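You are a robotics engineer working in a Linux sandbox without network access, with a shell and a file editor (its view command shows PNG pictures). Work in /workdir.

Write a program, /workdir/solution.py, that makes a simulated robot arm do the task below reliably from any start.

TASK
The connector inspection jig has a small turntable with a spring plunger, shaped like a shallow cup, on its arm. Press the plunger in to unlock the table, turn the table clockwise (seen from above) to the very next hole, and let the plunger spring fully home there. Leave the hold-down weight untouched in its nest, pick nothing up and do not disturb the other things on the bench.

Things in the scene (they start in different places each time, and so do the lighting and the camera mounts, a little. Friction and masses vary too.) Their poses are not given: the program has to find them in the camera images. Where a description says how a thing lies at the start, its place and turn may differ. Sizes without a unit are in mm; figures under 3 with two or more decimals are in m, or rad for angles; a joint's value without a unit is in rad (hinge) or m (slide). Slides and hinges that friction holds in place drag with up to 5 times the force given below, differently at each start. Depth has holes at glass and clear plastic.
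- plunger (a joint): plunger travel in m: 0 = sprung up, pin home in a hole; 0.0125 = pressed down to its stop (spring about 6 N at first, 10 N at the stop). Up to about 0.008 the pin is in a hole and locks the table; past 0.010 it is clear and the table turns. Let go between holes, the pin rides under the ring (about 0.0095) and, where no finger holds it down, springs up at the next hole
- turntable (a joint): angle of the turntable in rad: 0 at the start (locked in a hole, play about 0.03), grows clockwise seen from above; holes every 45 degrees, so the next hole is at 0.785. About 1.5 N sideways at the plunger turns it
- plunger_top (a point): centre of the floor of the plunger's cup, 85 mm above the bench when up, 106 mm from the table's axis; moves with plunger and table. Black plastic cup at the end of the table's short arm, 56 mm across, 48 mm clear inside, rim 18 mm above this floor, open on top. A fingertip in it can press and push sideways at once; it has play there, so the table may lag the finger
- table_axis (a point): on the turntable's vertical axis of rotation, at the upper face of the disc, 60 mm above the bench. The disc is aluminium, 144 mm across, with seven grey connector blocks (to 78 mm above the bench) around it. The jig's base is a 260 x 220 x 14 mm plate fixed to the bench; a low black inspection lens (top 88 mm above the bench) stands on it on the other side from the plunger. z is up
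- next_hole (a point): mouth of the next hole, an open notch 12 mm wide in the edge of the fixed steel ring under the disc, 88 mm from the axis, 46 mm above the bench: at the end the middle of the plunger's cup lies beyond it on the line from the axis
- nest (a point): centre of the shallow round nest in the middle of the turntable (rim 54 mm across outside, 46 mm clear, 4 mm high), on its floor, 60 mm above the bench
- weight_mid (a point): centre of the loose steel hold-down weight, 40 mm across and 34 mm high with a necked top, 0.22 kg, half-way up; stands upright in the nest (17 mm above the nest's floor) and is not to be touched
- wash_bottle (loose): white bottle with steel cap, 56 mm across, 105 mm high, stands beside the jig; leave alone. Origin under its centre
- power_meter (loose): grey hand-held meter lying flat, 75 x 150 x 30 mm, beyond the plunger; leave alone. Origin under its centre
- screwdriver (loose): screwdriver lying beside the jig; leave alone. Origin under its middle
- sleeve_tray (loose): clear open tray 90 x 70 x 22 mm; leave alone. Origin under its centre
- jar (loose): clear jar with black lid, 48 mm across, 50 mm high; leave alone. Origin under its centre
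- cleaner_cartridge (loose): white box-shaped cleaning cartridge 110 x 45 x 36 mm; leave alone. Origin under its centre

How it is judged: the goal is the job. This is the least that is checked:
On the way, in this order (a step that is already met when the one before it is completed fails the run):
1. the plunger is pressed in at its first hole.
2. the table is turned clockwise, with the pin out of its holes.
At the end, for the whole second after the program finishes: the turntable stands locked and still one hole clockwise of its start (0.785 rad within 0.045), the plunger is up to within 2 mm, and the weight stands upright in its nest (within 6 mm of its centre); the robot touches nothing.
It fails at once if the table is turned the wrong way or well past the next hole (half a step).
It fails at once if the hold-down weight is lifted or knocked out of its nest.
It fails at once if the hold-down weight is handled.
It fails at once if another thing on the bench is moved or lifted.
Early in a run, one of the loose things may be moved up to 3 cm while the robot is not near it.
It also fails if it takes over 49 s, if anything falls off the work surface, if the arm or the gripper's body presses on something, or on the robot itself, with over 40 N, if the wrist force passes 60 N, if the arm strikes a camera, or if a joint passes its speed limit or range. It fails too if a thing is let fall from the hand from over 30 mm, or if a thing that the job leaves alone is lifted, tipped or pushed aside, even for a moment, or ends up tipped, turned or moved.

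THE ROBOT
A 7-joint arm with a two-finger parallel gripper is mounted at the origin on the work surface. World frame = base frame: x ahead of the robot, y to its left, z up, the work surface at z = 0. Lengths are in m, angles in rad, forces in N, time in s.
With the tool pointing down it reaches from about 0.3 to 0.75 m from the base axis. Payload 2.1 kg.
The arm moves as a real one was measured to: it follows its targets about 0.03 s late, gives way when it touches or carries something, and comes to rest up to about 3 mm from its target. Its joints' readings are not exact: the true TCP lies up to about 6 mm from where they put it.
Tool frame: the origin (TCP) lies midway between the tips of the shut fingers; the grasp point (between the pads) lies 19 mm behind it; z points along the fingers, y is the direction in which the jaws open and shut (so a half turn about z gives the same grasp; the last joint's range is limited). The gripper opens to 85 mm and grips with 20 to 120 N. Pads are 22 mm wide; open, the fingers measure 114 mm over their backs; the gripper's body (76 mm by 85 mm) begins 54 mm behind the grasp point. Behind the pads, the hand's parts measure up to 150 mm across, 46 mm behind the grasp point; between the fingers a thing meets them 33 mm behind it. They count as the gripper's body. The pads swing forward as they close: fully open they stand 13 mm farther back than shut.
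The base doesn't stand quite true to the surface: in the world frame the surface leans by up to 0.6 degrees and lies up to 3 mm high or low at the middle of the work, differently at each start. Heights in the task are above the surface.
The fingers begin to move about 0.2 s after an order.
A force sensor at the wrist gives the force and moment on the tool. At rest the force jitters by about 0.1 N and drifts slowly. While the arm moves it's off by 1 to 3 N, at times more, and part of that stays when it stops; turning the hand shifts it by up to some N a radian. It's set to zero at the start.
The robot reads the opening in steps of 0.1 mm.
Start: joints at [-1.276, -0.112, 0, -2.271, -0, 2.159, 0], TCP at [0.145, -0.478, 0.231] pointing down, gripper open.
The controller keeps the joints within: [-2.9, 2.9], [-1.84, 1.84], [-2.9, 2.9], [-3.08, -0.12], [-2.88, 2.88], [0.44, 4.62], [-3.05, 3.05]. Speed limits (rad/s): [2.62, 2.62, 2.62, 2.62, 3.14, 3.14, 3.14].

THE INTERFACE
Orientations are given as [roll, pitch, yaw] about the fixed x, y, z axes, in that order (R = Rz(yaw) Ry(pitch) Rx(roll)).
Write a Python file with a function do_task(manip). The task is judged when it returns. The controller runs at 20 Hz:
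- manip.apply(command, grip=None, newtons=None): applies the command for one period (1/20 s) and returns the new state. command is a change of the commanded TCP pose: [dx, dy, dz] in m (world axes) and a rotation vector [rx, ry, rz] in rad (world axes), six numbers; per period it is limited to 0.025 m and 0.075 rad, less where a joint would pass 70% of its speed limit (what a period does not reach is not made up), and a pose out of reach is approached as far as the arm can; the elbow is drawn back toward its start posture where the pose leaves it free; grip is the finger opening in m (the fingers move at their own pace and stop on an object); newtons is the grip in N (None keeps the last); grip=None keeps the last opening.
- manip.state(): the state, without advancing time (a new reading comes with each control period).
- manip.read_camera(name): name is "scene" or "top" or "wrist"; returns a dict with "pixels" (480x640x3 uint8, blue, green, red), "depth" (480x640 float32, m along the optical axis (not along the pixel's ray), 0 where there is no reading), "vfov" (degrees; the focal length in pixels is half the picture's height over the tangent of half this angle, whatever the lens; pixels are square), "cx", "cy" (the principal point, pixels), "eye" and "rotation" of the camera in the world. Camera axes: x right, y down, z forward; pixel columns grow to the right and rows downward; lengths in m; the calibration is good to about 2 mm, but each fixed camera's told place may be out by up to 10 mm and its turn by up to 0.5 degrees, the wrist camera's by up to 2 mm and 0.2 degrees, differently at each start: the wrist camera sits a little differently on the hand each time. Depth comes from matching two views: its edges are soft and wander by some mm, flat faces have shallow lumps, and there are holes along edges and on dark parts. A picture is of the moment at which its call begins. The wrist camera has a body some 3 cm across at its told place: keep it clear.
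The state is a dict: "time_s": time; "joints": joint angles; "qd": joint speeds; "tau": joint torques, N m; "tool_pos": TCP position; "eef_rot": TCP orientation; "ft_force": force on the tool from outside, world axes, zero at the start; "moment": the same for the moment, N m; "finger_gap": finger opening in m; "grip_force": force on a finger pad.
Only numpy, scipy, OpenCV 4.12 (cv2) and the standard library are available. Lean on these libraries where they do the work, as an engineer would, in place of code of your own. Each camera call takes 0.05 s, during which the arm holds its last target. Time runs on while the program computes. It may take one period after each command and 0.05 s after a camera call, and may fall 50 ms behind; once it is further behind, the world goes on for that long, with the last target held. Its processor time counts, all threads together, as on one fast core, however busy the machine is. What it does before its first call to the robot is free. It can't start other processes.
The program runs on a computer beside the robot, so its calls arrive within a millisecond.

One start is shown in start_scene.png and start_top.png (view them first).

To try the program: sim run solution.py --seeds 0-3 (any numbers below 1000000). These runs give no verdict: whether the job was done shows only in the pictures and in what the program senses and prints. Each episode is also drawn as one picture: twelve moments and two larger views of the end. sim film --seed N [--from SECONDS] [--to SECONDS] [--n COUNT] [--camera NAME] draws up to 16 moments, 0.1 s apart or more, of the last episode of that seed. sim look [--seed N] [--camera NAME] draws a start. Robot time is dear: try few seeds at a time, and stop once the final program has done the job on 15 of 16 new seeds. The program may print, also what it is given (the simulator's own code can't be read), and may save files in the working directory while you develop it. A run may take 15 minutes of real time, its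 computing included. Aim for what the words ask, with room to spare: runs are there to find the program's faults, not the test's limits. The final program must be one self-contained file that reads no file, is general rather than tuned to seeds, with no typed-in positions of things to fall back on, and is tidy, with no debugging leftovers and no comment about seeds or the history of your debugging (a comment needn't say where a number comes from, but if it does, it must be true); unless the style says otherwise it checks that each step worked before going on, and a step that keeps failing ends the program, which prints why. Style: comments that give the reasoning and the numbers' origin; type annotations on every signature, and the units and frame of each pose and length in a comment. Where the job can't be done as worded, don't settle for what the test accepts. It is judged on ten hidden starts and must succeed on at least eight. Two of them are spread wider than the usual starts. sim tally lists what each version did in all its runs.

View /workdir/start_scene.png

View /workdir/start_top.png

```bash
cd /workdir; ls -la; sim --help; python3 -V; nproc
```

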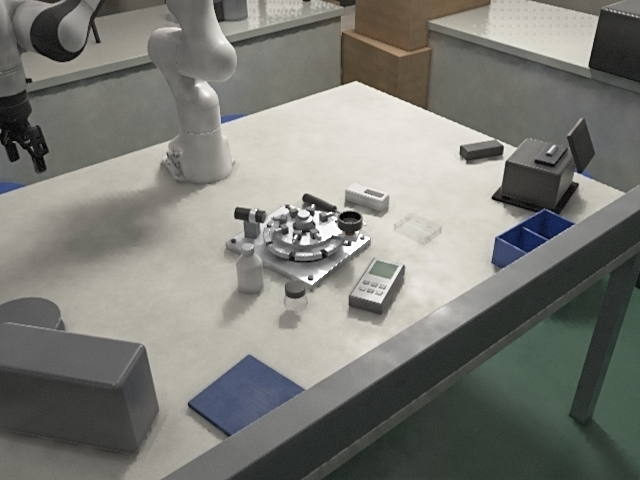

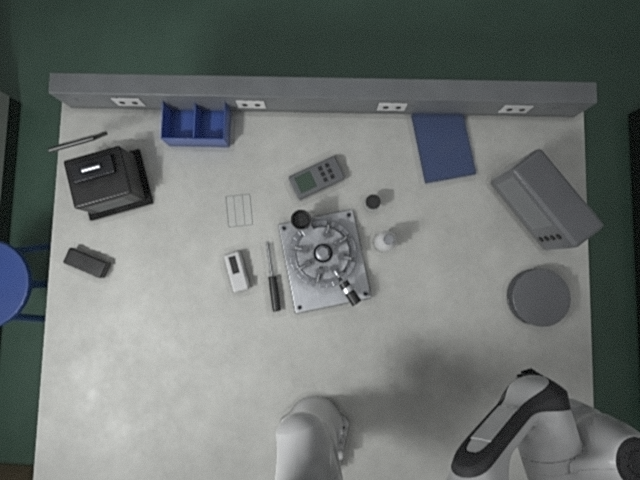

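```text
total 804
drwxr-xr-x  3 agent agent   4096 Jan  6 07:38 .
drwxr-xr-x 23 root  root    4096 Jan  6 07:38 ..
drwxr-xr-x  2 agent agent   4096 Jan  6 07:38 pics
-rw-r--r--  1 agent agent 400467 Jan  1  1970 start_scene.png
-rw-r--r--  1 agent agent 409427 Jan  1  1970 start_top.png
usage: sim [-h] {run,look,film,tally} ...

positional arguments:
  {run,look,film,tally}

options:
  -h, --help            show this help message and exit
Python 3.13.15
4
```

```bash
cd /workdir; sim run --help; sim look --help; sim film --help; for s in 1 2 3 4 5 6; do sim look --seed $s --camera top; done; ls pics; python3 -c "import matplotlib"
```

```text
usage: sim run [-h] [--seeds SEEDS] [--film] program

positional arguments:
  program

options:
  -h, --help     show this help message and exit
  --seeds SEEDS
  --film
usage: sim look [-h] [--seed SEED] [--camera CAMERA]

options:
  -h, --help       show this help message and exit
  --seed SEED
  --camera CAMERA
usage: sim film [-h] [--seed SEED] [--from START] [--to STOP] [--n N]
                [--camera CAMERA]

options:
  -h, --help       show this help message and exit
  --seed SEED
  --from START
  --to STOP
  --n N
  --camera CAMERA
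picture: /workdir/pics/look_1.png
picture: /workdir/pics/look_2.png
picture: /workdir/pics/look_3.png
picture: /workdir/pics/look_4.png
picture: /workdir/pics/look_5.png
picture: /workdir/pics/look_6.png
look_1.png
look_2.png
look_3.png
look_4.png
look_5.png
look_6.png
Traceback (most recent call last):
  File "<string>", line 1, in <module>
    import matplotlib
ModuleNotFoundError: No module named 'matplotlib'
```

```bash
cd /workdir; for s in 7 8 9 10 11 12; do sim look --seed $s --camera top; done; python3 -c "
import cv2,numpy as np
ims=[cv2.imread(f'pics/look_{i}.png') for i in range(1,13)]
print(ims[0].shape)
ims=[cv2.resize(i[110:370,170:490],None,fx=1.5,fy=1.5) for i in ims]
cv2.imwrite('m.png',np.vstack([np.hstack(ims[k:k+4]) for k in (0,4,8)]))"
```

View /workdir/m.png

```text
picture: /workdir/pics/look_7.png
picture: /workdir/pics/look_8.png
picture: /workdir/pics/look_9.png
picture: /workdir/pics/look_10.png
picture: /workdir/pics/look_11.png
picture: /workdir/pics/look_12.png
(480, 640, 3)
```

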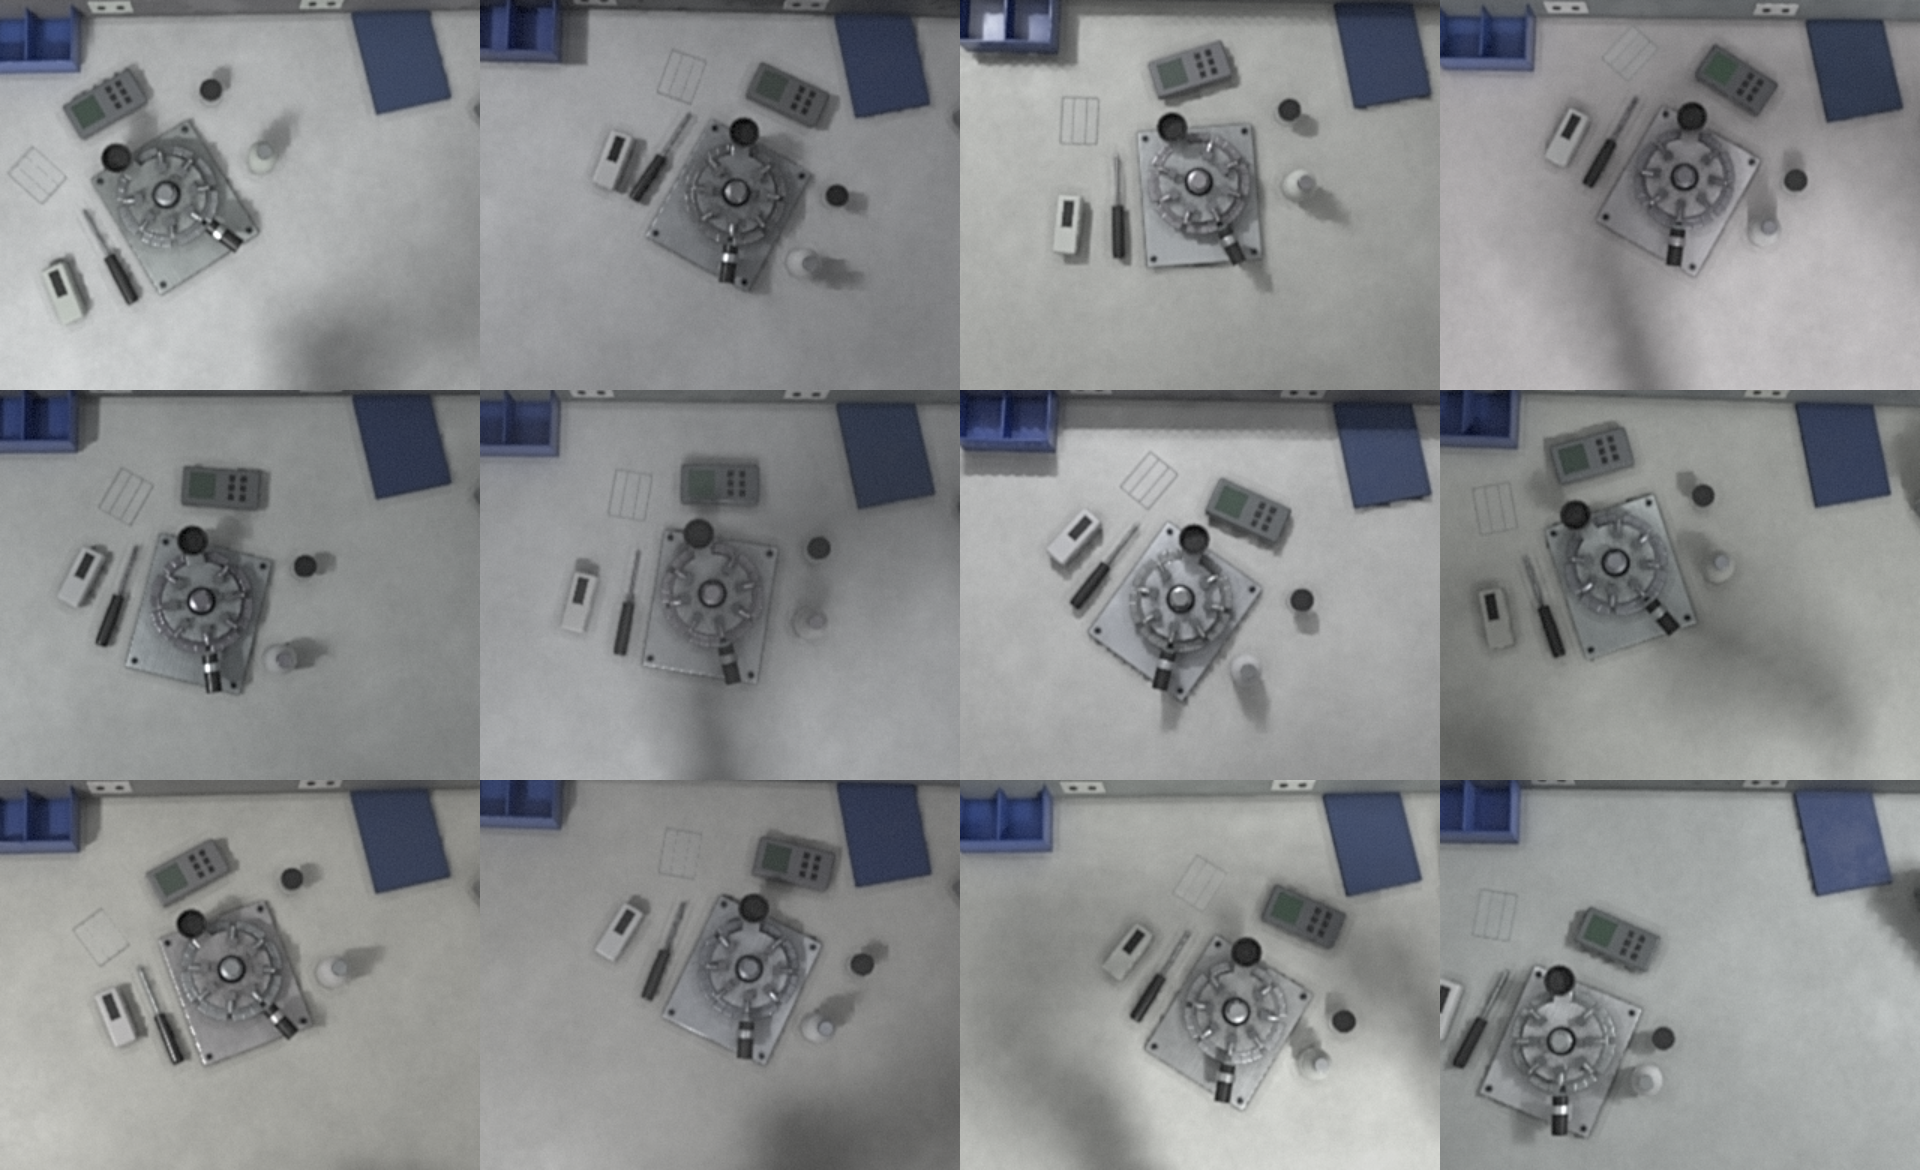

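```bash
cd /workdir; mkdir -p d; cat > probe.py <<'E'
import numpy as np, pickle, time
from scipy.spatial.transform import Rotation as R
def do_task(m):
    out={}
    s=m.state(); print(s)
    for c in ('top','scene','wrist'):
        out[c]=m.read_camera(c); print(c,{k:v for k,v in out[c].items() if k not in('pixels','depth')})
    p=np.array(s['tool_pos']); r=R.from_euler('xyz',s['eef_rot'])
    def go(q,rq,T):
        nonlocal p,r
        n=int(T*20); p0=p.copy(); rv=(rq*r.inv()).as_rotvec(); a0=0
        for i in range(1,n+1):
            u=i/n; a=u*u*(3-2*u)
            m.apply(np.r_[(q-p0)*(a-a0),rv*(a-a0)],grip=0.0); a0=a
        p=q; r=rq
        for i in range(10): s=m.apply(np.zeros(6))
        print(q,s)
    down=R.from_euler('xyz',[np.pi,0,0])
    go(np.array([0.3,-0.35,0.33]),R.from_euler('z',0.4)*r,1.5)
    go(np.array([0.5,0,0.3]),down,2.5)
    out['w1']=m.read_camera('wrist'); out['s1']=m.state()
    go(np.array([0.5,0,0.2]),down,1.5)
    out['w2']=m.read_camera('wrist'); out['s2']=m.state()
    print({k:v for k,v in out['w2'].items() if k not in('pixels','depth')})
    pickle.dump(out,open('d/p_%d.pk'%int(out['top']['pixels'].sum()%100000),'wb'))
E
sim run probe.py --seeds 1; ls d pics
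```

```text
seed 1: ran (8.55 s)
  peaks (forces smoothed over 0.04 s; joint_speed as a share of its limit): {'wrist_N': 1.31, 'joint_speed': 0.15}
  printed:
    {'time_s': 0.0, 'joints': array([-1.27599618e+00, -1.11851954e-01,  4.02673010e-06, -2.27271471e+00,
           -5.41192006e-05,  2.15960815e+00, -8.84726531e-06]), 'qd': array([-0.00122602, -0.00056847,  0.00148303,  0.0003802 ,  0.00078836,
            0.00097571,  0.00078709]), 'tau': array([  0.20544324, -27.10680417,   0.1688379 ,  23.64559399,
             0.6846104 ,   2.61260039,   0.10990766]), 'tool_pos': array([ 0.14507267, -0.47779365,  0.23060944]), 'eef_rot': array([ 3.14154725e+00,  1.25460530e-03, -1.27595328e+00]), 'ft_force': array([0., 0., 0.]), 'moment': array([ 0.00334834, -0.00766086,  0.00226654]), 'grip_force': 0.0, 'finger_gap': 0.085455}
    top {'vfov': 58.32676545363962, 'cx': 319.3852742941751, 'cy': 235.0630199481802, 'eye': array([0.41323286, 0.00200231, 1.23369822]), 'rotation': array([-3.04111294,  0.00482093, -1.5907854 ])}
    scene {'vfov': 40.704003183638996, 'cx': 321.2696230839061, 'cy': 226.96640439467132, 'eye': array([ 1.42887274, -0.7725571 ,  0.82937046]), 'rotation': array([-2.13926488, -0.00401207,  0.85973217])}
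    wrist {'vfov': 48.26848814076663, 'cx': 313.0833451504418, 'cy': 246.17032038897207, 'eye': array([ 0.09995888, -0.40393779,  0.37419471]), 'rotation': array([ 2.80862868e+00, -1.61749741e-04,  2.93832541e-01])}
    [ 0.3  -0.35  0.33] {'time_s': 2.15, 'joints': array([-1.00335379, -0.3074982 ,  0.12600587, -2.21160371,  0.0412988 ,
            1.90734829, -0.02082799]), 'qd': array([ 0.05000829, -0.00096017, -0.05249449, -0.00215104, -0.01312367,
            0.00155746,  0.00685768]), 'tau': array([  0.68415101, -20.76548958,  -1.62795343,  24.2864714 ,
             0.54131665,   2.23962189,   0.1627583 ]), 'tool_pos': array([ 0.30054225, -0.3507682 ,  0.33012542]), 'eef_rot': array([-3.14066796e+00, -1.22578760e-03, -8.75971080e-01]), 'ft_force': array([ 1.07220088,  1.45662897, -0.11033331]), 'moment': array([0.02176275, 0.02408359, 0.01408582]), 'grip_force': 0.0, 'finger_gap': 0.0}
    [0.5 0.  0.3] {'time_s': 5.15, 'joints': array([-0.28617134, -0.18150057,  0.26819175, -2.15674825,  0.05366203,
            1.98198542, -0.04341396]), 'qd': array([ 0.10199019,  0.00423349, -0.10069459,  0.00022557, -0.01823846,
           -0.00079109,  0.01134056]), 'tau': array([  0.80272648, -23.6709331 ,  -1.75316905,  24.4458551 ,
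             0.49464812,   2.54080601,   0.1420965 ]), 'tool_pos': array([ 0.49951294, -0.0007358 ,  0.300222  ]), 'eef_rot': array([-3.14027781e+00, -9.39706363e-04, -1.89964477e-04]), 'ft_force': array([1.51279847, 4.84895363, 0.34131443]), 'moment': array([0.04545411, 0.0471382 , 0.09294695]), 'grip_force': 0.0, 'finger_gap': 0.0}
    [0.5 0.  0.2] {'time_s': 7.2, 'joints': array([-0.14014667, -0.07308216,  0.13672136, -2.3128089 ,  0.01515392,
            2.2404139 , -0.01296989]), 'qd': array([ 0.04890503, -0.0007446 , -0.04837399, -0.00016248, -0.00560955,
           -0.00075142,  0.00544562]), 'tau': array([  0.76720812, -27.42417478,  -0.55305758,  22.9301587 ,
             0.35323693,   2.58210782,   0.13874573]), 'tool_pos': array([ 0.49972603, -0.00071079,  0.20008135]), 'eef_rot': array([-3.13966359e+00, -7.03173959e-05, -2.21510375e-04]), 'ft_force': array([1.42113613, 4.87129577, 0.11796963]), 'moment': array([0.0338715 , 0.04921798, 0.08514678]), 'grip_force': 0.0, 'finger_gap': 0.0}
    {'vfov': 48.26848814076663, 'cx': 313.0833451504418, 'cy': 246.17032038897207, 'eye': array([ 0.41575098, -0.02266947,  0.34350344]), 'rotation': array([ 2.80732296e+00, -2.14842165e-03,  1.56961871e+00])}
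seed 1 drawn, picture: /workdir/pics/film_1_1.png
1 run
d:
p_38579.pk

pics:
film_1_1.png
look_1.png
look_10.png
look_11.png
look_12.png
look_2.png
look_3.png
look_4.png
look_5.png
look_6.png
look_7.png
look_8.png
look_9.png
```

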